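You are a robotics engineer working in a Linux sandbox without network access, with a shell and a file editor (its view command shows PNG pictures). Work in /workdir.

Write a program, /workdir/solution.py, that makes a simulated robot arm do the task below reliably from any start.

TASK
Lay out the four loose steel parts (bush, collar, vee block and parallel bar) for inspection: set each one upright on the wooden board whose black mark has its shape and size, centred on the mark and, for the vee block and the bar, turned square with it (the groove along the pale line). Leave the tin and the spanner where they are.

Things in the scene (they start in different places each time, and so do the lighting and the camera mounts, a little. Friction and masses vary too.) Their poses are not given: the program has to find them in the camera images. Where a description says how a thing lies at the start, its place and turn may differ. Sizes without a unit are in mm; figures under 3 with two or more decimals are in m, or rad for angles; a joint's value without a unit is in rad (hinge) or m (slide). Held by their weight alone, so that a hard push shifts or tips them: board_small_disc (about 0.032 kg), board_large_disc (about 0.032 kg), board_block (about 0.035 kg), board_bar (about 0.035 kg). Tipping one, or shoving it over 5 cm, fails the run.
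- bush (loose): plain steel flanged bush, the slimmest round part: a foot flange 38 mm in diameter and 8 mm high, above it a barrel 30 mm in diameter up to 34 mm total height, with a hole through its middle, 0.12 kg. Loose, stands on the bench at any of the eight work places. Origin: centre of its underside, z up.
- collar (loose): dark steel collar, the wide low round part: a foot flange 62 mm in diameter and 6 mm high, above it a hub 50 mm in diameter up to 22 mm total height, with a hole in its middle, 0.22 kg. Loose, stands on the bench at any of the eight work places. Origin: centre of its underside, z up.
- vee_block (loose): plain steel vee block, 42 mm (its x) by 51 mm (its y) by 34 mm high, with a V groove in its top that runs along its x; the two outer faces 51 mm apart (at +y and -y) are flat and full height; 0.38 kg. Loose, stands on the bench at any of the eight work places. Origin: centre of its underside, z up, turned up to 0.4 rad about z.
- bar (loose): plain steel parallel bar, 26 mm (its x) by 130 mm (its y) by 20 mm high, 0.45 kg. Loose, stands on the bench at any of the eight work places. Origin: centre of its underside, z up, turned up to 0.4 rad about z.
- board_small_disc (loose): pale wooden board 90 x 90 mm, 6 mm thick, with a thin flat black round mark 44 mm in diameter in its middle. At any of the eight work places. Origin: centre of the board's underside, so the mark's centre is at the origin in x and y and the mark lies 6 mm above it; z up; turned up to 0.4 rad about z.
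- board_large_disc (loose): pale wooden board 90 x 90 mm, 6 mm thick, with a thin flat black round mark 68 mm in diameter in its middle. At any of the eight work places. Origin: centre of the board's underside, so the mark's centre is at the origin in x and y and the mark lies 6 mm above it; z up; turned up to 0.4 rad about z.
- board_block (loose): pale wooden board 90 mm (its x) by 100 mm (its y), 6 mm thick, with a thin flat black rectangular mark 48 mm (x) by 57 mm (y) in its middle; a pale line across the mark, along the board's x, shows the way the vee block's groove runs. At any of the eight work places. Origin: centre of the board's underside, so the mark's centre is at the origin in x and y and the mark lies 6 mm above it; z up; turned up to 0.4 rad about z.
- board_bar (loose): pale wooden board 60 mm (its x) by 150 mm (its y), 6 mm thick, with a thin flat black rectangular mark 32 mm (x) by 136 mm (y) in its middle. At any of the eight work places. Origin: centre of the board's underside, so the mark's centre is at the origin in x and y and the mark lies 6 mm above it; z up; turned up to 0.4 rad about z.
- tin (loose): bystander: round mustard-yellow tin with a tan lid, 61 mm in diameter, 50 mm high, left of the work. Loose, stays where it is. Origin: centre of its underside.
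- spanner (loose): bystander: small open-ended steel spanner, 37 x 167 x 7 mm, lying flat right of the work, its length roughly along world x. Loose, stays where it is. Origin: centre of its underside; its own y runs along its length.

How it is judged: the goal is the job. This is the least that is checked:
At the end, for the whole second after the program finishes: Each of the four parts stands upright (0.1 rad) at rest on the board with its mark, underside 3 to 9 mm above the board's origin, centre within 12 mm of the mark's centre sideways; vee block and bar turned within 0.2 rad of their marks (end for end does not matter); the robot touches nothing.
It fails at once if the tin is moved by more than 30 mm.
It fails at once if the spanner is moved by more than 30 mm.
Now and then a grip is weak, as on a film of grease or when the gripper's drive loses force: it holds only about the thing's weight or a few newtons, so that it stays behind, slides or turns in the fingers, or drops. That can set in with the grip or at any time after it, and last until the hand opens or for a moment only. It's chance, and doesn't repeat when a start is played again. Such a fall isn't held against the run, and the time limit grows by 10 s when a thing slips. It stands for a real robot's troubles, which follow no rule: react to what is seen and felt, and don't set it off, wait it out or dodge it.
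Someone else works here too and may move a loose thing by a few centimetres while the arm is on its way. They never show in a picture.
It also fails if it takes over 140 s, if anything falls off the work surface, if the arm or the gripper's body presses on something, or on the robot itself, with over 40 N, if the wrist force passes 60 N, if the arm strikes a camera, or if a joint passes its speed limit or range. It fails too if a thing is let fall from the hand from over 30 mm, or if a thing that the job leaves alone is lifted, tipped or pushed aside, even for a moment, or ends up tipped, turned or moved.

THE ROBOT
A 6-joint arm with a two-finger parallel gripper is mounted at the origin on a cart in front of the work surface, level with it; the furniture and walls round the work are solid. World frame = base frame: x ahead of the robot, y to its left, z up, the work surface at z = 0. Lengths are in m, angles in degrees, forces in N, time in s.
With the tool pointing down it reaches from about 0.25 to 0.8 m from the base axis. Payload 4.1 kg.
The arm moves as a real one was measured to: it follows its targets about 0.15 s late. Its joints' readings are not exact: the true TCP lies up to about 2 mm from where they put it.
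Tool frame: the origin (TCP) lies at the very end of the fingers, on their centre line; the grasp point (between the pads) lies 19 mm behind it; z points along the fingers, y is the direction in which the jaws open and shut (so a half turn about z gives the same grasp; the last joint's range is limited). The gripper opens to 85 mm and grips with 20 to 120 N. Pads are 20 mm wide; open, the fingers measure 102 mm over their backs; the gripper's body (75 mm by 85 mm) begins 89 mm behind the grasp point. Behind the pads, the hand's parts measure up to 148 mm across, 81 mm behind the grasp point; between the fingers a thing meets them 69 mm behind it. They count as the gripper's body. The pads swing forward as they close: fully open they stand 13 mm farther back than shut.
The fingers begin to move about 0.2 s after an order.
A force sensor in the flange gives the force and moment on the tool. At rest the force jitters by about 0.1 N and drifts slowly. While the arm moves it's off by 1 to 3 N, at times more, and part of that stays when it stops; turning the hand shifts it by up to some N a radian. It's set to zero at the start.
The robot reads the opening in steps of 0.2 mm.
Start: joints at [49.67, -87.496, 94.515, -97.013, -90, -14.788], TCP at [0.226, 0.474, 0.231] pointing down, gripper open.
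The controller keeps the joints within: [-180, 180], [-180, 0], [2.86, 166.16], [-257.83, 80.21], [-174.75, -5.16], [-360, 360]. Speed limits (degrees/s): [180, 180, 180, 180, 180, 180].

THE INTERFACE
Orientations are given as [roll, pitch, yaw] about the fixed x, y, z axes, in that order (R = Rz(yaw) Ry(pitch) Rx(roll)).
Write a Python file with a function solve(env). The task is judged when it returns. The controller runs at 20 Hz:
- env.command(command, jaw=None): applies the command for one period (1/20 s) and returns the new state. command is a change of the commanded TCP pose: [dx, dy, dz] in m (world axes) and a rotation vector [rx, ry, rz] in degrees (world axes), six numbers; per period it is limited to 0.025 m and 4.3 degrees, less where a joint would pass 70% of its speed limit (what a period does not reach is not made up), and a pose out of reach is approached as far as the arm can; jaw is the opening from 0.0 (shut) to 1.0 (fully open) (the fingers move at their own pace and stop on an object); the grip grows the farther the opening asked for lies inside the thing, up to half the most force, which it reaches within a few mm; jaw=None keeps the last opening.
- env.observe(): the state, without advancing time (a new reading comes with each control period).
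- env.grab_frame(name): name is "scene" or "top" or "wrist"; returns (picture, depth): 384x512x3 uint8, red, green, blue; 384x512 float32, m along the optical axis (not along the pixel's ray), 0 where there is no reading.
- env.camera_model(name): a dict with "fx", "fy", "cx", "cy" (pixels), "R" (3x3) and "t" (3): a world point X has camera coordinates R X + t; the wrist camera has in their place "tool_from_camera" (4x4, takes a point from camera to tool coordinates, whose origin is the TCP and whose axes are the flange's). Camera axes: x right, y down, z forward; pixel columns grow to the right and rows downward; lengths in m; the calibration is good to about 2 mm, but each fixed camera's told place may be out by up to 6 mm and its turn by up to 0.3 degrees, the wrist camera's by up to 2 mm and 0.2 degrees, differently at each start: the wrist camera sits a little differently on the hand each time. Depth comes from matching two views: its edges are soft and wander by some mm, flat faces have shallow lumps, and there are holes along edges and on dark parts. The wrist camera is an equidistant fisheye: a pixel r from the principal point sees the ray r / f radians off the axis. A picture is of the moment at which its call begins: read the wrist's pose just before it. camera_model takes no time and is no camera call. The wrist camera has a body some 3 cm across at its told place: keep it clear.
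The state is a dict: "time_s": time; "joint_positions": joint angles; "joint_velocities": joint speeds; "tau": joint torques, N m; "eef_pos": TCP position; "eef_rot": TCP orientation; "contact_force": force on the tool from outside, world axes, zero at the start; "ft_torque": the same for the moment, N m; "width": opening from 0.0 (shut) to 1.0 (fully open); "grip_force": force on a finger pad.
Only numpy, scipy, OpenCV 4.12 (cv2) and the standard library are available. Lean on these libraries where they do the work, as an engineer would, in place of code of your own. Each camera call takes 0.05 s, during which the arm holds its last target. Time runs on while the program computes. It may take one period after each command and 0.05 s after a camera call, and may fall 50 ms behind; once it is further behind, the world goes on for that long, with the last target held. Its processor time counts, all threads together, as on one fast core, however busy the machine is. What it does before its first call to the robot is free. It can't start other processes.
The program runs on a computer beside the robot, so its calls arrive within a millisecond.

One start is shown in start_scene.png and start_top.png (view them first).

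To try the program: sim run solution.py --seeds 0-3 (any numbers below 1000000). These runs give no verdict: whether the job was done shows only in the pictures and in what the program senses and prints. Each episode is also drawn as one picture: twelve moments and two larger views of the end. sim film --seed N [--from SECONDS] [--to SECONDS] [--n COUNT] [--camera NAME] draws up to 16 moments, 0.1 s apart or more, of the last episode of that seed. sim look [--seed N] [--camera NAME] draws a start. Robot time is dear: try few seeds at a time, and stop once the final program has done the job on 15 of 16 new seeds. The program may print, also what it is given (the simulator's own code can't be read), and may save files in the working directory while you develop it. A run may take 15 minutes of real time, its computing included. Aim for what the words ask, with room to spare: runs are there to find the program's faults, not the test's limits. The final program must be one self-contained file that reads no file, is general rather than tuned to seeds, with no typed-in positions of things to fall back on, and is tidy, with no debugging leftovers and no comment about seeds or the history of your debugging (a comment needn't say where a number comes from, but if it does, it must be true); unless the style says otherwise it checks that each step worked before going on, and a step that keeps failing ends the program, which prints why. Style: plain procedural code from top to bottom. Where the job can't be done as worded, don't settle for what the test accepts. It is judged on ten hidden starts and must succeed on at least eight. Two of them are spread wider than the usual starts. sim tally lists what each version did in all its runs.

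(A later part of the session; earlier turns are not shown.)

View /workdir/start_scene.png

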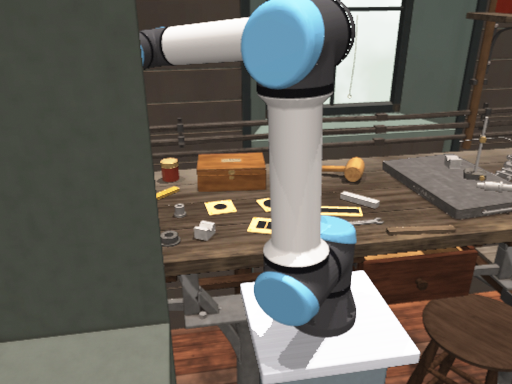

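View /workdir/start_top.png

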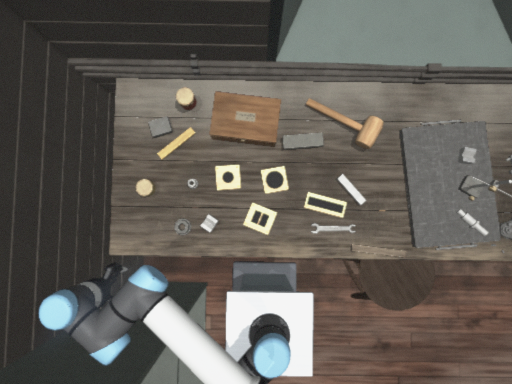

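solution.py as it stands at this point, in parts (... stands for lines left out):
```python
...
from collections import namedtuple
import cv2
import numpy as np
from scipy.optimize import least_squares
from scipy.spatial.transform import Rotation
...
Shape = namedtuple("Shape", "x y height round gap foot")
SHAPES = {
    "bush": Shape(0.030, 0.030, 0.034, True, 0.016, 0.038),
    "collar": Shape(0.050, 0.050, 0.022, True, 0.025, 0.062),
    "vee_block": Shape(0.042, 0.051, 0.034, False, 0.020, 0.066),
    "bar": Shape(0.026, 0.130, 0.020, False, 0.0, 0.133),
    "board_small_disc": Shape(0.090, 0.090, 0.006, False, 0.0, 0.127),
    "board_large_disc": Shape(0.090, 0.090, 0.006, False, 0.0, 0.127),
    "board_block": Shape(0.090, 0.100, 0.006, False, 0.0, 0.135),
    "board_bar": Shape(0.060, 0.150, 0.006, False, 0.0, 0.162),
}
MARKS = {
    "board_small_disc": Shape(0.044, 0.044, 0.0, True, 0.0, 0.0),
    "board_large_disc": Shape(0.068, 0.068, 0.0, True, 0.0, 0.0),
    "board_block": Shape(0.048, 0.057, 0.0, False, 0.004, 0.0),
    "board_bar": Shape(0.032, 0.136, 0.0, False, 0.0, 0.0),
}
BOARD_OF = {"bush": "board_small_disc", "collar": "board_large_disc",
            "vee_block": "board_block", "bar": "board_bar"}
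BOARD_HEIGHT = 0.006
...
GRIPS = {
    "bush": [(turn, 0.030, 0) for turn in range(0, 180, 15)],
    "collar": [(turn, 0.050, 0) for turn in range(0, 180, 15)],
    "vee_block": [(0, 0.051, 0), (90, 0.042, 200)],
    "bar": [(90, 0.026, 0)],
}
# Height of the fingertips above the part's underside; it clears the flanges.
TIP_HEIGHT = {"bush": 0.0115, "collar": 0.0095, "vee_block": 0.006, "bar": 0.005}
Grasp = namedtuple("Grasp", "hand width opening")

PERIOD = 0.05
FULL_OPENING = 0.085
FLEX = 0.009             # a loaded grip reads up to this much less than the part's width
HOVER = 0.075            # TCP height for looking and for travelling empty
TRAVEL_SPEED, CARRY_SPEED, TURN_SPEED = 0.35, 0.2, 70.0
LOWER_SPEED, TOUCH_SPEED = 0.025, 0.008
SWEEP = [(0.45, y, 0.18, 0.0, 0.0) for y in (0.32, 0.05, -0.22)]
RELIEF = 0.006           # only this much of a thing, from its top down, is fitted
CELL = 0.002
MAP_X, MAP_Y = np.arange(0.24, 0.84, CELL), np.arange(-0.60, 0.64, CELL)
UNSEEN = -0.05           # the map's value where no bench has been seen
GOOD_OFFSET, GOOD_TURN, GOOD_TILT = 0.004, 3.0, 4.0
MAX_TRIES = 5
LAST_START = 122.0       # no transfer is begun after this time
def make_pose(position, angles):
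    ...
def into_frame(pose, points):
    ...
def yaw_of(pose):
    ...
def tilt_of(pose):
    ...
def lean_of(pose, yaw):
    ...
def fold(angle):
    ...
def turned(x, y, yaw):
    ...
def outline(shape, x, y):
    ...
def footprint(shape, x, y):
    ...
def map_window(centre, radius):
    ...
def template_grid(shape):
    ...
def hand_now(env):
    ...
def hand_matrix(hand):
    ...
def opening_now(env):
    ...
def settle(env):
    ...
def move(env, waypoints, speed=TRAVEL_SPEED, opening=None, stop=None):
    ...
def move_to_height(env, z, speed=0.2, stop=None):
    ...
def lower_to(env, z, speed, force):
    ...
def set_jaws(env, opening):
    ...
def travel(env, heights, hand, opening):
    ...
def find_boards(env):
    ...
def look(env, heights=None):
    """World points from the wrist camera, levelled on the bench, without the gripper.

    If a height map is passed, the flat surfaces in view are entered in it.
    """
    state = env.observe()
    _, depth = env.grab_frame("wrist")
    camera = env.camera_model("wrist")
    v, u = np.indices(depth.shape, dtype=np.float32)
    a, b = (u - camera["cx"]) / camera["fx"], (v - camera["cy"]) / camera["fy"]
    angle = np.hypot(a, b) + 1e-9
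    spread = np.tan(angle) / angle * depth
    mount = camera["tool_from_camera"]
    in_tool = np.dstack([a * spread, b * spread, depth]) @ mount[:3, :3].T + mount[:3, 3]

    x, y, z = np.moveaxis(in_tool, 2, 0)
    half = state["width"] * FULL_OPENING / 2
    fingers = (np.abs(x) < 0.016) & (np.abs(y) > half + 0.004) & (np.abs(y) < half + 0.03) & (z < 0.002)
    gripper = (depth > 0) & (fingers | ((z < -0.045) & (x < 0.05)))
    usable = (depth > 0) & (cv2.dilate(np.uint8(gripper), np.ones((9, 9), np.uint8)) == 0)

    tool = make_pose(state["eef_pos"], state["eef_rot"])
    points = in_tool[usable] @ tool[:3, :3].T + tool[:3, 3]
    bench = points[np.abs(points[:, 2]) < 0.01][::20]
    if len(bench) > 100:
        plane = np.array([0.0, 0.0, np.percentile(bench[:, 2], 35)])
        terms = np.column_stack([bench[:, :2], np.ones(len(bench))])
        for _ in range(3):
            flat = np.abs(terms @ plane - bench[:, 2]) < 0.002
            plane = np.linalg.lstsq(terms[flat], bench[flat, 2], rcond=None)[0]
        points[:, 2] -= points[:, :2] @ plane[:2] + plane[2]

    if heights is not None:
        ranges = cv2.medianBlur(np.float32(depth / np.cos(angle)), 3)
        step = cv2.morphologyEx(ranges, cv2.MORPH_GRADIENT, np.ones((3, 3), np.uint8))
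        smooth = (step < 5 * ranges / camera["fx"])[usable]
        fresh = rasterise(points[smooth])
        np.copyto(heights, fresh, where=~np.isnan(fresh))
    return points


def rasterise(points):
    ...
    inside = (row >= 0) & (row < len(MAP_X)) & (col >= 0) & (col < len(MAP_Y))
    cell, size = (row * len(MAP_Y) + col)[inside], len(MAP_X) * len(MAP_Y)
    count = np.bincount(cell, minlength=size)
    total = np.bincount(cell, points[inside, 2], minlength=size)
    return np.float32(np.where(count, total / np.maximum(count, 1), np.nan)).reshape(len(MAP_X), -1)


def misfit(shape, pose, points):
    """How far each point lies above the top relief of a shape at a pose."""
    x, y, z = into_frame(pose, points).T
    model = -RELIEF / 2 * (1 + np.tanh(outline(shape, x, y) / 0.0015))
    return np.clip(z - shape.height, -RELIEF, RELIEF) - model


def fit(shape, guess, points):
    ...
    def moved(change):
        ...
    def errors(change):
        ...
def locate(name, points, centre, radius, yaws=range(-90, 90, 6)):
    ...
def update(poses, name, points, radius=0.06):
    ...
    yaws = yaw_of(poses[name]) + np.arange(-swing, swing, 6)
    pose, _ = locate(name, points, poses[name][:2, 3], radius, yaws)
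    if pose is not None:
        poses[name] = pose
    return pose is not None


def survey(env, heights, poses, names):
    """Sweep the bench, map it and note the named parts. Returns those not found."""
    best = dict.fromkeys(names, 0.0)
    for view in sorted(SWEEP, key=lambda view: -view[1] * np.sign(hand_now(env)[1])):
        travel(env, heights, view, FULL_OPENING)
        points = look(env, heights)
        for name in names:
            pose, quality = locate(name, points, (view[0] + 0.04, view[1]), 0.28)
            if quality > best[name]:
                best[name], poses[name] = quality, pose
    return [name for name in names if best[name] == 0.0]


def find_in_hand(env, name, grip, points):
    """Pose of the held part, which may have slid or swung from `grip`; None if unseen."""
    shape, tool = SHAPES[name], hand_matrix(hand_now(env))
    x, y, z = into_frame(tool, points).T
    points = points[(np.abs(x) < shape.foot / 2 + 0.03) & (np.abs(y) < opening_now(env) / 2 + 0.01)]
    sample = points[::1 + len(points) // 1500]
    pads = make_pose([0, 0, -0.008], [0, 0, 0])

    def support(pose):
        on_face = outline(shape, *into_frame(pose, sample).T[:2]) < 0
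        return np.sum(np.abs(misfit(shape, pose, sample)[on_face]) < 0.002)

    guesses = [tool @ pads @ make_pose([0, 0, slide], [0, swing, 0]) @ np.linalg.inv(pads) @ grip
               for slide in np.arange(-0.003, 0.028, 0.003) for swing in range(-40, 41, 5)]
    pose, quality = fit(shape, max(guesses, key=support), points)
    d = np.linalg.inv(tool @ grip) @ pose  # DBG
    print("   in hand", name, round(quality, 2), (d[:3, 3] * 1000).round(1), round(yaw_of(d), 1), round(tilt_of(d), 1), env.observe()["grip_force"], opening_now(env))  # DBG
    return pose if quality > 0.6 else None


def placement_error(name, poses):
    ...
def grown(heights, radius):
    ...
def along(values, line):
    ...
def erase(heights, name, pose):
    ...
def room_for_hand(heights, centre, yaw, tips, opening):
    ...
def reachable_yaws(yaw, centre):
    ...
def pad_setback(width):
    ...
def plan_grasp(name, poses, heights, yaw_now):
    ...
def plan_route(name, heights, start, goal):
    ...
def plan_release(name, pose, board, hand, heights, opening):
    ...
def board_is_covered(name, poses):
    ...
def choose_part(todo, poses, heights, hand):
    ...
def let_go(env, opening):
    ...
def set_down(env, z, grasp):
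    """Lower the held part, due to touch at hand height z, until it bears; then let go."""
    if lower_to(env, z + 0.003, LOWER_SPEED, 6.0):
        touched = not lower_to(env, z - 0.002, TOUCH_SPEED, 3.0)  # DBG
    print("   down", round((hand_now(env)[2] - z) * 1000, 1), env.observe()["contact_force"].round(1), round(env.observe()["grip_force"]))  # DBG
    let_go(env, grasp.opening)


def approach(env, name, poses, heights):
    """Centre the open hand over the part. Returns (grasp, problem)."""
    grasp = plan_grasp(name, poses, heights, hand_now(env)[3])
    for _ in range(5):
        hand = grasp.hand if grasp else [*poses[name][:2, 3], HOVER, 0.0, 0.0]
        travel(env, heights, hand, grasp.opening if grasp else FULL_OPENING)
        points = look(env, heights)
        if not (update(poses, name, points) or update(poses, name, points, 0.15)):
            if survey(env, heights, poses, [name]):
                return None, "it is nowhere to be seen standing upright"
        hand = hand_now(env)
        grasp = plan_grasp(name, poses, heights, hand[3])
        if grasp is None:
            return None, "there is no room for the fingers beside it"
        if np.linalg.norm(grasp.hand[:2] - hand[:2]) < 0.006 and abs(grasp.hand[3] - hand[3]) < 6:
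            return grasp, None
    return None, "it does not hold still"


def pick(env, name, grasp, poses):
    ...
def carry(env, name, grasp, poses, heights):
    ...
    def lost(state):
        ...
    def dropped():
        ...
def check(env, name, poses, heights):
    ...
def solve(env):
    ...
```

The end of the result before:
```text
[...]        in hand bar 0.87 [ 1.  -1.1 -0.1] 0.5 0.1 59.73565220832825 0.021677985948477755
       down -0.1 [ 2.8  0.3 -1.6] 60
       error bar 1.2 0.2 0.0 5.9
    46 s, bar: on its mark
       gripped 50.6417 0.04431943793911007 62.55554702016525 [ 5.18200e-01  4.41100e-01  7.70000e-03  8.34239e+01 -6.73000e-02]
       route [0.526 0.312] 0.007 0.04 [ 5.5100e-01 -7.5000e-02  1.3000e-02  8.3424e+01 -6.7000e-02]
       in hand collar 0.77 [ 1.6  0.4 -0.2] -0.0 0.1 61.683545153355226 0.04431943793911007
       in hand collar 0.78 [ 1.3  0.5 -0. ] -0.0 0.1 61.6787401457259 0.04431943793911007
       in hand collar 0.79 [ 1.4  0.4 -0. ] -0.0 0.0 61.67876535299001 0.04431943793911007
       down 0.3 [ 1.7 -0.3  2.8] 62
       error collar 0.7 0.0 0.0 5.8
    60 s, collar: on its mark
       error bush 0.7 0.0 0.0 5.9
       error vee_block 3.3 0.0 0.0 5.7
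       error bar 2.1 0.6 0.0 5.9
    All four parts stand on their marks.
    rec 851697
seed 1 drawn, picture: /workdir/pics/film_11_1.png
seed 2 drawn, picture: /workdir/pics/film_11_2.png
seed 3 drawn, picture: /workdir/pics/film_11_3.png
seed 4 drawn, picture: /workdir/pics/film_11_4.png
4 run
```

```bash
cd /workdir; grep -A22 "^seed 3: ran" o1.txt | cut -c1-150; cat > off2.py <<'E'
import pickle,numpy as np,cv2,solution as S,sys
class Env:
    def __init__(s,r): s.r=r; s.j=0
    def observe(s): return s.r['frames'][s.j][1]
    def grab_frame(s,n): return s.r['frames'][s.j][2:]
    def camera_model(s,n): return s.r['mt'] if n=='top' else s.r['mw']
def col(H,lo=-.01,hi=.05): return cv2.applyColorMap(np.clip((np.nan_to_num(H,nan=-1)[::-1,::-1]-lo)/(hi-lo)*255,0,255).astype('uint8'),cv2.COLORMAP_JET)
if __name__=='__main__':
    e=Env(pickle.load(open('data/r851711.pkl','rb')))
    H=np.full((len(S.MAP_X),len(S.MAP_Y)),-.05,'f4')
    for j in range(1,5):
        e.j=j;S.look(e,H)
    a=cv2.resize(col(H),None,fx=2,fy=2,interpolation=0)
    j=[j for j,f in enumerate(e.r['frames']) if 53<f[1]['time_s']<55][0]; e.j=j
    P=S.look(e); T=S.into_frame(S.hand_matrix(S.hand_now(e)),P)*1000
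    img=np.full((500,1240,3),255,'uint8')
    for x,y,z in T[(abs(T[:,0])<40)&(abs(T[:,1])<40)&(T[:,2]<-10)]:
        if abs(y)>13: cv2.circle(img,(int(250+x*8),int(400+z*8)),1,(0,0,255) if y>0 else (255,0,0),-1)
        if z<-23: cv2.circle(img,(int(700+x*6),int(250+y*6)),1,tuple(int(c) for c in col(np.array([[-z]]),22,34)[0,0]),-1)
    img[:300,940:]=cv2.resize(e.r['frames'][j][2][170:320,150:300,::-1],(300,300))
    cv2.imwrite('m.png',np.vstack([a,img]))
E
python3 off2.py
```

View /workdir/m.png

```text
seed 3: ran (69.68 s, 2.38 s of it while the program computed)
  peaks (forces smoothed over 0.04 s; joint_speed as a share of its limit): {'wrist_N': 15.91, 'joint_speed': 0.49}; upsets: ['bush was moved 25 mm at
  printed:
       locate bar 0.6 0.94 [ 3.758e-01  4.009e-01 -1.000e-04] 43.4 0.0
       locate bush 0.64 0.82 [ 5.333e-01 -6.380e-02 -3.000e-04] -0.0 0.0
       locate collar 0.68 0.86 [ 0.5455 -0.2069 -0.    ] 0.0 0.0
       locate bush 0.64 0.86 [ 0.5344 -0.0645  0.    ] -0.0 0.0
       locate collar 0.86 0.91 [ 5.464e-01 -2.058e-01 -2.000e-04] 0.0 0.0
       locate vee_block 0.8 0.96 [ 4.713e-01 -3.012e-01 -3.000e-04] 25.6 0.0
       locate vee_block 0.82 0.94 [ 4.711e-01 -3.006e-01 -2.000e-04] 27.4 0.0
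       locate vee_block 0.84 0.96 [ 4.707e-01 -3.002e-01 -1.000e-04] 26.8 0.0
    9 s, vee_block: there is no room for the fingers beside it
       locate collar 0.81 0.89 [ 5.446e-01 -2.049e-01  1.000e-04] 0.0 0.0
       locate collar 0.83 0.89 [ 5.446e-01 -2.047e-01  2.000e-04] 0.0 0.0
       gripped 12.925 0.04407857142857143 61.06718973547686 [ 5.45200e-01 -2.05200e-01  7.70000e-03 -6.25444e+01 -1.21200e-01]
       route [ 0.618 -0.054] 0.008 0.04 [ 3.7500e-01  2.1100e-01  1.3000e-02 -6.2544e+01 -1.2100e-01]
       in hand collar 0.79 [ 0.  -0.6 -0.2] 0.0 0.1 61.44762063107919 0.04407857142857143
       in hand collar 0.8 [-0.1 -0.5 -0.2] 0.0 0.1 61.44265933151473 0.04407857142857143
       locate board_large_disc 0.53 0.98 [3.761e-01 2.154e-01 3.000e-04] -16.3 0.0
       down 0.2 [-0.7 -2.8  2.6] 62
       locate board_large_disc 0.77 0.97 [3.761e-01 2.155e-01 2.000e-04] -15.7 0.0
       locate collar 0.84 0.92 [0.3762 0.2149 0.006 ] -0.0 0.0
       error collar 0.5 0.0 0.0 6.0
```

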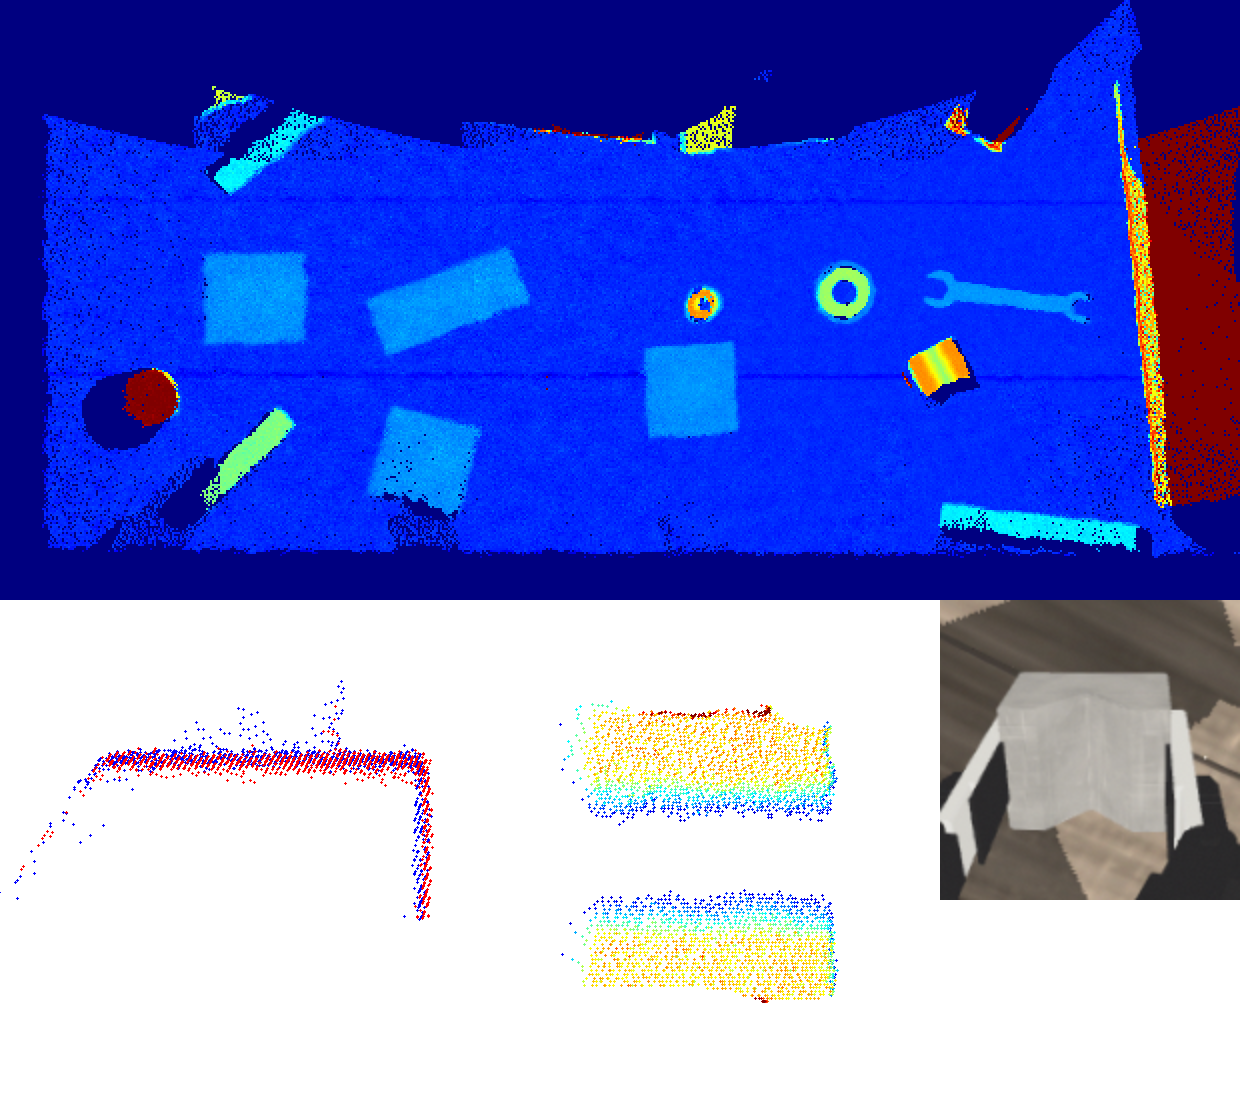

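```bash
cd /workdir; python3 - <<'E'
s=open('solution.py').read()
def rep(a,b):
    global s
    assert s.count(a)==1,(a,s.count(a))
    s=s.replace(a,b)
def between(a,b,new):
    global s
    i=s.index(a); j=s.index(b,i)
    s=s[:i]+new+s[j:]
rep('''Grasp = namedtuple("Grasp", "hand width opening")
''','''Grasp = namedtuple("Grasp", "hand width opening")
# What the wrist camera saw: world points, their height map and the camera's place.
View = namedtuple("View", "points level eye")
''')
rep('''"""World points from the wrist camera, levelled on the bench, without the gripper.''','''"""A view from the wrist camera, levelled on the bench, without the gripper.''')
rep('''        smooth = (step < 5 * ranges / camera["fx"])[usable]
        fresh = rasterise(points[smooth])
''','''        by_hand = (np.abs(x) < 0.05) & (np.abs(y) < 0.09) & (z < 0.012)
        fresh = rasterise(points[((step < 5 * ranges / camera["fx"]) & ~by_hand)[usable]])
''')
rep("    return points\n","    return View(points, rasterise(points), (tool @ mount)[:3, 3])\n")
between("def misfit(","def survey(",'''def compare(shape, pose, points, eye):
    """Per point: its distance from the top face's edge, and its height above the model.

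    Points deeper than RELIEF below the face are first drawn up along their rays, so
    that walls and the bench seen beneath an edge count as lying outside it.
    """
    local, eye = into_frame(pose, points), into_frame(pose, eye)
    floor = shape.height - RELIEF
    share = np.maximum(floor - local[:, 2], 0.0) / np.maximum(eye[2] - local[:, 2], 0.01)
    x, y, z = (local + (eye - local) * share[:, None]).T
    edge = outline(shape, x, y)
    return edge, z - shape.height + RELIEF / 2 * (1 + np.tanh(edge / 0.0015))


def fit(shape, guess, view):
    """Refine a pose. Returns it with the share of the points that agree with it."""
    points = view.points[np.abs(view.points[:, :2] - guess[:2, 3]).max(axis=1) < shape.foot / 2 + 0.05]
    edge, excess = compare(shape, guess, points, view.eye)
    near = (edge < 0.007) & (excess < 0.008)
    points = points[near][::1 + near.sum() // 2500]
    if len(points) < 100:
        return guess, 0.0
    to_top = make_pose([0, 0, shape.height], [0, 0, 0])
    top, from_top = guess @ to_top, np.linalg.inv(to_top)
    stiffness = np.array([0.01, 0.01, 0.01, 0.3, 0.3, 5.0 if shape.round else 0.01])

    def moved(change):
        return top @ make_pose(change[:3] / 1000, change[3:]) @ from_top

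    def errors(change):
        return np.concatenate([1000 * compare(shape, moved(change), points, view.eye)[1], stiffness * change])

    pose = moved(least_squares(errors, np.zeros(6), loss="soft_l1", ftol=1e-3, max_nfev=20).x)
    edge, excess = compare(shape, pose, points, view.eye)
    agrees, face = np.abs(excess) < 0.0025, edge < -0.001
    if min(face.sum(), (~face).sum()) < 30:
        return pose, 0.0
    print("      raw tilt", round(tilt_of(pose), 1))  # DBG
    # A tilt that soft depth edges alone can give a face of this size is taken as none.
    if tilt_of(pose) < (10.0 if shape.y < 0.04 else 3.5):
        pose = make_pose((pose @ to_top)[:3, 3], [0, 0, yaw_of(pose)]) @ from_top
    return pose, min(agrees[face].mean(), agrees[~face].mean())


def locate(name, view, centre, radius, yaws=range(-90, 90, 6)):
    """Pose of a thing standing within `radius` of `centre`, and its quality (0 to 1)."""
    shape = SHAPES[name]
    window, x, y = map_window(centre, radius + shape.foot / 2 + 0.01)
    level = view.level[window]
    if name in MARKS:
        # A board may be largely hidden, so hidden cells count neither way.
        evidence = np.float32(np.abs(level - shape.height) < 0.003) - (level < 0.003)
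        face_weight = 0.7
    else:
        evidence = np.float32(np.abs(level - shape.height - 0.004) < 0.008) * 2 - 1
        face_weight = 0.5
    scores, turns = np.zeros_like(level), np.zeros_like(level)
    for yaw in [0] if shape.round else yaws:
        edge = outline(shape, *turned(*template_grid(shape), yaw))
        face, rim = edge < 0, (edge > 0) & (edge < 0.008)
        kernel = np.float32(face_weight * face / face.sum() - (1 - face_weight) * rim / rim.sum())
        match = cv2.filter2D(evidence, -1, kernel, borderType=cv2.BORDER_REPLICATE)
        turns[match > scores] = yaw
        scores = np.maximum(scores, match)
    scores[np.hypot(x, y) > radius] = 0

    for _ in range(3):
        cell = np.unravel_index(scores.argmax(), scores.shape)
        dx, dy, yaw, score = x[cell], y[cell], turns[cell], scores[cell]
        on_face = (outline(shape, *turned(x - dx, y - dy, yaw)) < 0) & (evidence > 0)
        if score < 0.25 or not on_face.any():
            break
        base = np.median(level[on_face]) - shape.height
        pose, quality = fit(shape, make_pose([centre[0] + dx, centre[1] + dy, base], [0, 0, yaw]), view)
        print("   locate", name, round(score, 2), round(quality, 2), (pose[:3, 3] * 1000).round(1), round(yaw_of(pose), 1), round(tilt_of(pose), 1))  # DBG
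        if quality > 0.65:
            return pose, quality * score
        scores[np.hypot(x - dx, y - dy) < 0.03] = 0
    return None, 0.0


def update(poses, name, view, radius=0.06):
    """Look for a thing round its last known place and note where it is now."""
    swing = 30 if name in MARKS else 90
    yaws = yaw_of(poses[name]) + np.arange(-swing, swing, 6)
    pose, _ = locate(name, view, poses[name][:2, 3], radius, yaws)
    if pose is not None:
        poses[name] = pose
    return pose is not None


''')
between("    for view in sorted(SWEEP","            if quality > best",'''    for hand in SWEEP if hand_now(env)[1] > 0 else SWEEP[::-1]:
        travel(env, heights, hand, FULL_OPENING)
        view = look(env, heights)
        for name in names:
            pose, quality = locate(name, view, (hand[0] + 0.04, hand[1]), 0.28)
''')
between("def find_in_hand","    guesses =",'''def find_in_hand(env, name, grip, view):
    """Pose of the held part, which may have slid or swung from `grip`; None if unseen."""
    shape, tool = SHAPES[name], hand_matrix(hand_now(env))
    x, y, _ = into_frame(tool, view.points).T
    sample = view.points[(np.abs(x) < shape.foot / 2 + 0.03) & (np.abs(y) < opening_now(env) / 2)]
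    sample = sample[::1 + len(sample) // 1500]
    pads = make_pose([0, 0, -0.008], [0, 0, 0])

    def support(pose):
        edge, excess = compare(shape, pose, sample, view.eye)
        return np.sum((edge < 0) & (np.abs(excess) < 0.002))

''')
rep("max(guesses, key=support), points)","max(guesses, key=support), view)")
i=s.index("def approach(")
s=s[:i]+s[i:].replace("points","view")
open('solution.py','w').write(s)
E
cat > off3.py <<'E'
from off2 import *
import io,contextlib,re
for k in ('851711','851697'):
    e=Env(pickle.load(open(f'data/r{k}.pkl','rb')))
    for j,f in enumerate(e.r['frames']):
        if j==0: continue
        e.j=j; v=S.look(e); st=f[1]; h=S.hand_now(e); print('--',j,round(st['time_s'],1),h.round(3),round(st['grip_force']))
        if j<4:
            for n in S.BOARD_OF: S.locate(n,v,(0.49,h[1]),.28)
        elif st['grip_force']>5:
            w=st['width']*85; n='bar' if w<23 else 'bush' if w<30 else 'collar' if w<46 else 'vee_block'
            g=S.make_pose([0,0,S.TIP_HEIGHT[n]-S.pad_setback(S.GRIPS[n][0][1])],[180,0,90 if n=='bar' else 0])
            S.find_in_hand(e,n,g,v)
        elif k=='851711':
            for n in S.BOARD_OF: S.locate(n,v,h[:2],.06)
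(im,dp),m=e.r['frames'][0][2:],e.r['mt']
v,u=np.mgrid[:384,:512]
W=(np.stack([(u-m['cx'])/m['fx']*dp,(v-m['cy'])/m['fy']*dp,dp],-1)-m['t'])@m['R']
print(W[115,245],W[135,245],W[130,370])
E
python3 off3.py | awk '/raw tilt/{t=$3;next}{print $0, (t?"raw "t:"");t=""}' | cut -c1-120
```

```text
-- 1 1.9 [0.45  0.32  0.18  0.087 0.006] 0 
   locate bar 0.62 0.96 [ 3.765e+02  4.006e+02 -1.000e-01] 43.5 0.0 raw 0.5
-- 2 3.6 [ 0.45   0.05   0.18  -0.013  0.003] 0 
   locate bush 0.68 0.91 [ 5.335e+02 -6.360e+01 -5.000e-01] -0.0 0.0 raw 2.3
   locate collar 0.75 0.92 [ 5.454e+02 -2.058e+02 -3.000e-01] -0.0 0.0 raw 1.4
-- 3 5.3 [ 0.45  -0.22   0.18  -0.015  0.007] 0 
   locate bush 0.7 0.95 [ 5.343e+02 -6.470e+01 -5.000e-01] -0.0 0.0 raw 0.9
   locate collar 0.86 0.92 [ 5.462e+02 -2.062e+02 -3.000e-01] 0.0 0.0 raw 0.7
   locate vee_block 0.84 0.96 [ 4.717e+02 -3.009e+02 -4.000e-01] 26.0 0.0 raw 0.9
   locate bar 0.27 0.14 [ 425.2 -307.3    9.1] -66.8 38.7 raw 38.7
   locate bar 0.27 0.08 [ 476.  -289.4   40.4] 0.1 76.1 raw 76.1
   locate bar 0.26 0.17 [ 4.326e+02 -3.151e+02 -1.000e-01] -63.7 11.6 raw 11.6
-- 4 6.8 [ 4.7100e-01 -3.0100e-01  7.5000e-02  2.5569e+01 -3.0000e-03] 0 
   locate bush 0.3 0.45 [ 465.2 -291.1    1.8] -0.0 42.6 raw 42.6
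   locate bush 0.29 0.33 [ 475.7 -312.2    2.9] -0.0 47.7 raw 47.7
   locate collar 0.39 0.43 [ 471.  -295.6    9.7] -0.0 8.1 raw 8.1
   locate vee_block 0.87 0.96 [ 4.719e+02 -3.002e+02 -3.000e-01] 27.7 0.0 raw 0.6
   locate bar 0.28 0.19 [ 436.  -319.6   -0.7] -60.5 10.0 raw 10.0
   locate bar 0.28 0.29 [ 435.3 -320.9   -6.9] -53.6 19.6 raw 19.6
   locate bar 0.28 0.1 [ 438.3 -325.3   12. ] -44.7 62.9 raw 62.9
-- 5 8.8 [ 4.7100e-01 -3.0100e-01  7.5000e-02 -6.2501e+01 -2.0000e-03] 0 
   locate bush 0.29 0.57 [ 463.2 -294.     1.8] -0.0 40.9 raw 40.9
   locate bush 0.29 0.12 [ 487.5 -333.7   15.3] 0.0 42.9 raw 42.9
   locate collar 0.4 0.45 [ 468.8 -297.1   10.1] 0.0 4.0 raw 4.0
   locate vee_block 0.86 0.96 [ 4.710e+02 -3.006e+02 -2.000e-01] 26.6 0.0 raw 0.6
   locate bar 0.27 0.03 [ 437.1 -342.2   47.9] -24.4 61.1 raw 61.1
   locate bar 0.27 0.31 [ 5.054e+02 -2.741e+02  1.000e-01] -22.3 62.6 raw 62.6
   locate bar 0.26 0.27 [ 508.3 -280.9    4.1] -44.1 54.1 raw 54.1
-- 6 9.9 [ 5.4600e-01 -2.0600e-01  7.5000e-02 -6.2544e+01  6.0000e-03] 0 
   locate collar 0.84 0.92 [ 5.448e+02 -2.055e+02 -1.000e-01] 0.0 0.0 raw 0.2
-- 7 10.8 [ 5.4500e-01 -2.0500e-01  3.2000e-02 -6.2551e+01  1.1000e-02] 0 
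   locate collar 0.85 0.95 [ 544.8 -205.5    0. ] -0.0 0.0 raw 0.4
-- 8 13.8 [ 5.4500e-01 -2.0500e-01  3.9000e-02 -6.2545e+01  2.1000e-02] 61 
   in hand collar 0.93 [ 0.4 -1.1 -0.9] 0.0 0.0 61.44833883532556 0.04407857142857143 raw 0.2
-- 9 17.1 [ 3.7500e-01  2.1100e-01  4.0000e-02 -6.2538e+01 -2.0000e-02] 61 
   in hand collar 0.92 [ 0.3 -1.  -1.1] -0.0 0.0 61.44218192799599 0.04407857142857143 raw 0.8
-- 10 21.9 [  0.363   0.242   0.1   -62.536  -0.   ] 0 
   locate collar 0.85 0.93 [376.2 214.4   5.9] -0.0 0.0 raw 0.3
-- 11 23.1 [ 3.7600e-01  4.0100e-01  7.5000e-02 -4.6691e+01  5.0000e-03] 0 
   locate bar 0.86 0.94 [ 3.742e+02  4.004e+02 -1.000e-01] 44.5 0.0 raw 0.5
-- 12 24.1 [ 3.740e-01  4.010e-01  3.000e-02 -4.538e+01  6.000e-03] 0 
   locate bar 0.86 0.98 [374.2 400.3  -0. ] 44.2 0.0 raw 0.8
-- 13 27.3 [ 3.7400e-01  4.0100e-01  6.1000e-02 -4.5365e+01  1.0000e-02] 60 
   in hand bar 0.96 [ 1.2  0.6 -0.7] 0.4 0.0 59.72401123046893 0.021677985948477755 raw 0.7
-- 14 29.2 [ 5.3400e-01  1.8900e-01  6.2000e-02 -6.5604e+01  6.0000e-03] 60 
   in hand bar 0.95 [ 1.2  0.4 -0.7] 0.3 0.0 59.627704075801375 0.021677985948477755 raw 0.3
-- 15 35.2 [ 5.2500e-01  2.2000e-01  1.0000e-01 -6.9275e+01  4.0000e-03] 0 
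   locate bar 0.81 0.95 [536.3 191.8   5.9] 20.6 0.0 raw 1.1
-- 16 36.8 [ 5.3400e-01 -6.4000e-02  7.5000e-02 -6.9301e+01  0.0000e+00] 0 
   locate bush 0.76 0.94 [532.7 -63.8  -0. ] -0.0 0.0 raw 1.1
-- 17 37.7 [ 5.3300e-01 -6.4000e-02  4.5000e-02 -6.9286e+01  6.0000e-03] 0 
   locate bush 0.8 0.96 [532.5 -63.4   0. ] -0.0 0.0 raw 0.6
-- 18 40.9 [ 5.3300e-01 -6.4000e-02  4.5000e-02 -6.9289e+01  1.0000e-03] 59 
   in hand bush 0.93 [-0.4 -0.5 -0. ] -0.0 0.0 59.294582741567865 0.025531850117096022 raw 0.7
-- 19 42.0 [ 4.4700e-01 -5.7000e-02  4.6000e-02 -6.9292e+01  3.0000e-03] 59 
   in hand bush 0.93 [-0.4 -0.7 -0.1] -0.0 0.0 59.29624790267553 0.025531850117096022 raw 0.8
-- 20 46.7 [ 4.370e-01 -2.500e-02  1.000e-01 -6.928e+01 -6.000e-03] 0 
   locate bush 0.89 0.91 [446.4 -53.7   5.7] 0.0 0.0 raw 0.2
-- 21 48.9 [ 0.471 -0.3    0.075 26.706  0.   ] 0 
   locate bush 0.3 0.43 [ 464.9 -291.3    2. ] -0.0 43.7 raw 43.7
   locate bush 0.28 0.4 [ 473.1 -310.5    2.7] -0.0 47.4 raw 47.4
   locate collar 0.41 0.45 [ 471.2 -296.2   10.3] -0.0 7.4 raw 7.4
   locate vee_block 0.89 0.97 [ 4.722e+02 -3.000e+02 -2.000e-01] 27.0 0.0 raw 0.4
   locate bar 0.29 0.19 [ 437.3 -320.1   -0.7] -60.8 10.6 raw 10.6
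   locate bar 0.29 0.21 [ 442.  -330.2   -1.6] -43.9 14.0 raw 14.0
   locate bar 0.25 0.14 [ 5.000e+02 -2.797e+02  4.000e-01] -59.3 10.7 raw 10.7
-- 22 49.8 [ 0.472 -0.3    0.044 26.558  0.   ] 0 
   locate bush 0.33 0.37 [ 462.3 -291.4    1.5] -0.0 41.7 raw 41.7
   locate bush 0.29 0.16 [ 493.1 -327.4    7.4] 0.0 22.0 raw 22.0
   locate collar 0.38 0.44 [ 470.2 -295.7   10. ] -0.0 6.8 raw 6.8
   locate vee_block 0.9 0.97 [ 4.720e+02 -2.999e+02 -3.000e-01] 26.7 0.0 raw 0.6
   locate bar 0.3 0.2 [ 436.6 -319.9   -0.7] -61.1 10.5 raw 10.5
   locate bar 0.3 0.31 [ 436.  -319.5   -9.6] -59.7 21.5 raw 21.5
   locate bar 0.25 0.19 [ 467.8 -304.7    7.4] -65.1 12.1 raw 12.1
-- 23 53.5 [ 4.7100e-01 -3.0000e-01  4.5000e-02  2.6551e+01  1.2000e-02] 62 
   in hand vee_block 0.96 [ 0.4 -1.  -0.9] 0.7 0.0 62.40538325248053 0.04769156908665105 raw 1.0
-- 24 57.9 [ 0.537  0.379  0.046 -0.194  0.049] 62 
   in hand vee_block 0.98 [ 0.3 -0.9 -1. ] 0.3 0.0 62.39582125417655 0.04769156908665105 raw 0.4
-- 25 58.5 [ 0.541  0.387  0.046  0.808 -5.417] 62 
   in hand vee_block 0.97 [ 0.3 -0.8 -1.2] -0.1 0.3 62.39251178063569 0.04769156908665105 raw 5.4
-- 26 63.5 [ 0.509  0.385  0.1    0.602 -0.007] 0 
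   locate bush 0.44 0.33 [539.8 385.7  13.9] 0.0 31.1 raw 31.1
   locate bush 0.42 0.35 [544.4 368.1   7.6] -0.0 12.8 raw 12.8
   locate collar 0.35 0.31 [543.  389.8  12.6] -0.0 8.4 raw 8.4
   locate collar 0.33 0.4 [549.3 380.3  25.8] -0.0 47.0 raw 47.0
   locate vee_block 0.72 0.98 [541.6 385.7   5.7] 1.9 0.0 raw 1.2
-- 27 65.5 [ 0.417 -0.053  0.1    0.586  0.004] 0 
   locate bush 0.84 0.91 [448.4 -53.8   5.7] 0.0 0.0 raw 0.7
-- 28 67.0 [ 0.346  0.215  0.1    0.615 -0.001] 0 
   locate collar 0.85 0.95 [377.7 214.    5.8] -0.0 0.0 raw 0.5
-- 29 68.2 [0.505 0.193 0.1   0.593 0.005] 0 
   locate collar 0.27 0.29 [ 5.127e+02  2.264e+02 -5.000e-01] 0.0 28.4 raw 28.4
   locate bar 0.81 0.96 [538.  189.9   5.9] 20.5 0.0 raw 1.5
-- 1 1.9 [0.45  0.32  0.18  0.097 0.006] 0 
   locate bush 0.33 0.32 [599.6  72.3   1.5] -0.0 24.5 raw 24.5
   locate collar 0.78 0.91 [ 5.187e+02  4.391e+02 -3.000e-01] -0.0 0.0 raw 0.6
   locate vee_block 0.76 0.95 [ 5.822e+02  6.520e+01 -4.000e-01] -74.4 0.0 raw 1.6
   locate bar 0.89 0.95 [ 4.267e+02  2.554e+02 -2.000e-01] -29.8 0.0 raw 2.3
-- 2 3.8 [ 0.45   0.05   0.18  -0.014  0.006] 0 
   locate bush 0.66 0.93 [ 4.202e+02 -8.010e+01 -4.000e-01] -0.0 0.0 raw 1.8
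   locate collar 0.43 0.49 [584.   66.4  10.9] -0.0 0.0 raw 2.3
   locate vee_block 0.81 0.95 [ 5.827e+02  6.480e+01 -3.000e-01] -74.4 0.0 raw 0.9
   locate bar 0.81 0.95 [ 4.287e+02  2.543e+02 -1.000e-01] -29.9 3.6 raw 3.6
-- 3 5.7 [ 0.45  -0.22   0.18  -0.008  0.006] 0 
   locate bush 0.7 0.93 [ 4.207e+02 -8.110e+01 -2.000e-01] -0.0 0.0 raw 2.1
   locate vee_block 0.32 0.5 [540.4  51.7  10.8] -68.3 27.4 raw 27.4
-- 4 7.3 [ 0.421 -0.081  0.075  0.005  0.007] 0 
-- 5 8.1 [ 0.42  -0.081  0.044 -0.001  0.006] 0 
-- 6 11.3 [ 0.42  -0.081  0.045  0.001 -0.   ] 59 
   in hand bush 0.93 [ 0.3 -0.8  0. ] 0.0 0.0 59.22872361748887 0.025531850117096022 raw 0.8
-- 7 13.9 [0.626 0.222 0.046 0.008 0.007] 59 
   in hand bush 0.94 [ 0.4 -0.9  0.2] 0.0 0.0 59.228367946489016 0.025531850117096022 raw 1.3
-- 8 14.4 [0.633 0.222 0.046 0.006 0.011] 59 
   in hand bush 0.94 [ 0.4 -0.9  0.1] 0.0 0.0 59.23056295072456 0.025531850117096022 raw 1.1
-- 9 19.0 [ 0.604  0.221  0.1    0.014 -0.01 ] 0 
-- 10 20.9 [ 5.8300e-01  6.6000e-02  7.5000e-02 -7.4015e+01  6.0000e-03] 0 
-- 11 21.8 [ 5.8100e-01  6.6000e-02  4.4000e-02 -7.4069e+01  7.0000e-03] 0 
-- 12 25.4 [ 5.8000e-01  6.6000e-02  4.4000e-02 -7.4063e+01  1.9000e-02] 62 
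   in hand vee_block 0.97 [ 0.2 -0.9 -1.1] 1.0 0.0 62.428809707053006 0.04769156908665105 raw 0.5
-- 13 27.6 [ 0.611 -0.239  0.046  0.01   0.04 ] 62 
   in hand vee_block 0.96 [-0.  -1.  -1.1] 0.6 0.0 62.41285596974194 0.04769156908665105 raw 1.4
-- 14 28.3 [ 0.622 -0.245  0.046 -2.635 -4.217] 62 
   in hand vee_block 0.96 [ 0.7 -0.6 -1.3] 0.9 1.0 62.415371211245656 0.04769156908665105 raw 5.0
-- 15 33.3 [ 0.591 -0.244  0.1   -2.069 -0.032] 0 
-- 16 35.6 [4.260e-01 2.550e-01 7.500e-02 6.037e+01 5.000e-03] 0 
-- 17 36.6 [4.270e-01 2.560e-01 3.000e-02 6.011e+01 7.000e-03] 0 
-- 18 39.7 [4.270e-01 2.560e-01 3.600e-02 6.011e+01 4.600e-02] 60 
   in hand bar 0.95 [ 1.2 -0.2 -0.7] 0.3 0.0 59.724828600883484 0.021677985948477755 raw 0.1
-- 19 41.0 [ 3.4500e-01  3.3400e-01  3.8000e-02  8.4085e+01 -6.0000e-03] 60 
   in hand bar 0.96 [ 0.9 -0.1 -0.7] 0.0 0.0 59.73984360694885 0.021677985948477755 raw 0.6
-- 20 41.4 [ 3.4900e-01  3.3400e-01  3.7000e-02  8.3939e+01 -7.0000e-03] 60 
   in hand bar 0.96 [ 1.1 -0.2 -0.7] 0.4 0.0 59.73606526851654 0.021677985948477755 raw 0.1
-- 21 46.2 [ 3.4800e-01  3.0300e-01  1.0000e-01  8.3423e+01 -2.0000e-03] 0 
-- 22 47.6 [ 5.1800e-01  4.4000e-01  7.5000e-02  8.3433e+01 -2.0000e-03] 0 
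-- 23 48.6 [5.180e-01 4.410e-01 3.200e-02 8.343e+01 1.000e-03] 0 
-- 24 51.4 [5.1800e-01 4.4100e-01 3.8000e-02 8.3431e+01 1.0000e-03] 62 
   in hand collar 0.94 [ 0.5 -1.1 -0.8] 0.0 0.0 61.682596248574555 0.04431943793911007 raw 0.5
-- 25 54.7 [ 5.5100e-01 -7.5000e-02  4.0000e-02  8.3411e+01 -1.6000e-02] 62 
   in hand collar 0.93 [ 0.6 -1.  -0.9] 0.0 0.0 61.67902556611807 0.04431943793911007 raw 0.3
-- 26 55.2 [ 5.5800e-01 -7.9000e-02  4.0000e-02  8.3427e+01 -2.1000e-02] 62 
   in hand collar 0.94 [ 0.4 -1.1 -0.8] -0.0 0.0 61.679101300105685 0.04431943793911007 raw 0.5
-- 27 59.9 [ 0.555 -0.109  0.1   83.41   0.   ] 0 
-- 28 61.5 [ 6.3000e-01  1.9100e-01  1.0000e-01  8.3438e+01 -3.0000e-03] 0 
-- 29 63.6 [ 6.1600e-01 -2.7400e-01  1.0000e-01  8.3402e+01  1.0000e-03] 0 
-- 30 66.2 [ 3.4800e-01  3.0200e-01  1.0000e-01  8.3433e+01 -2.0000e-03] 0 
[0.78758053 0.1009864  0.0753674 ] [0.71483449 0.10311264 0.07983012] [ 0.7232988  -0.34469071  0.06037461]
```

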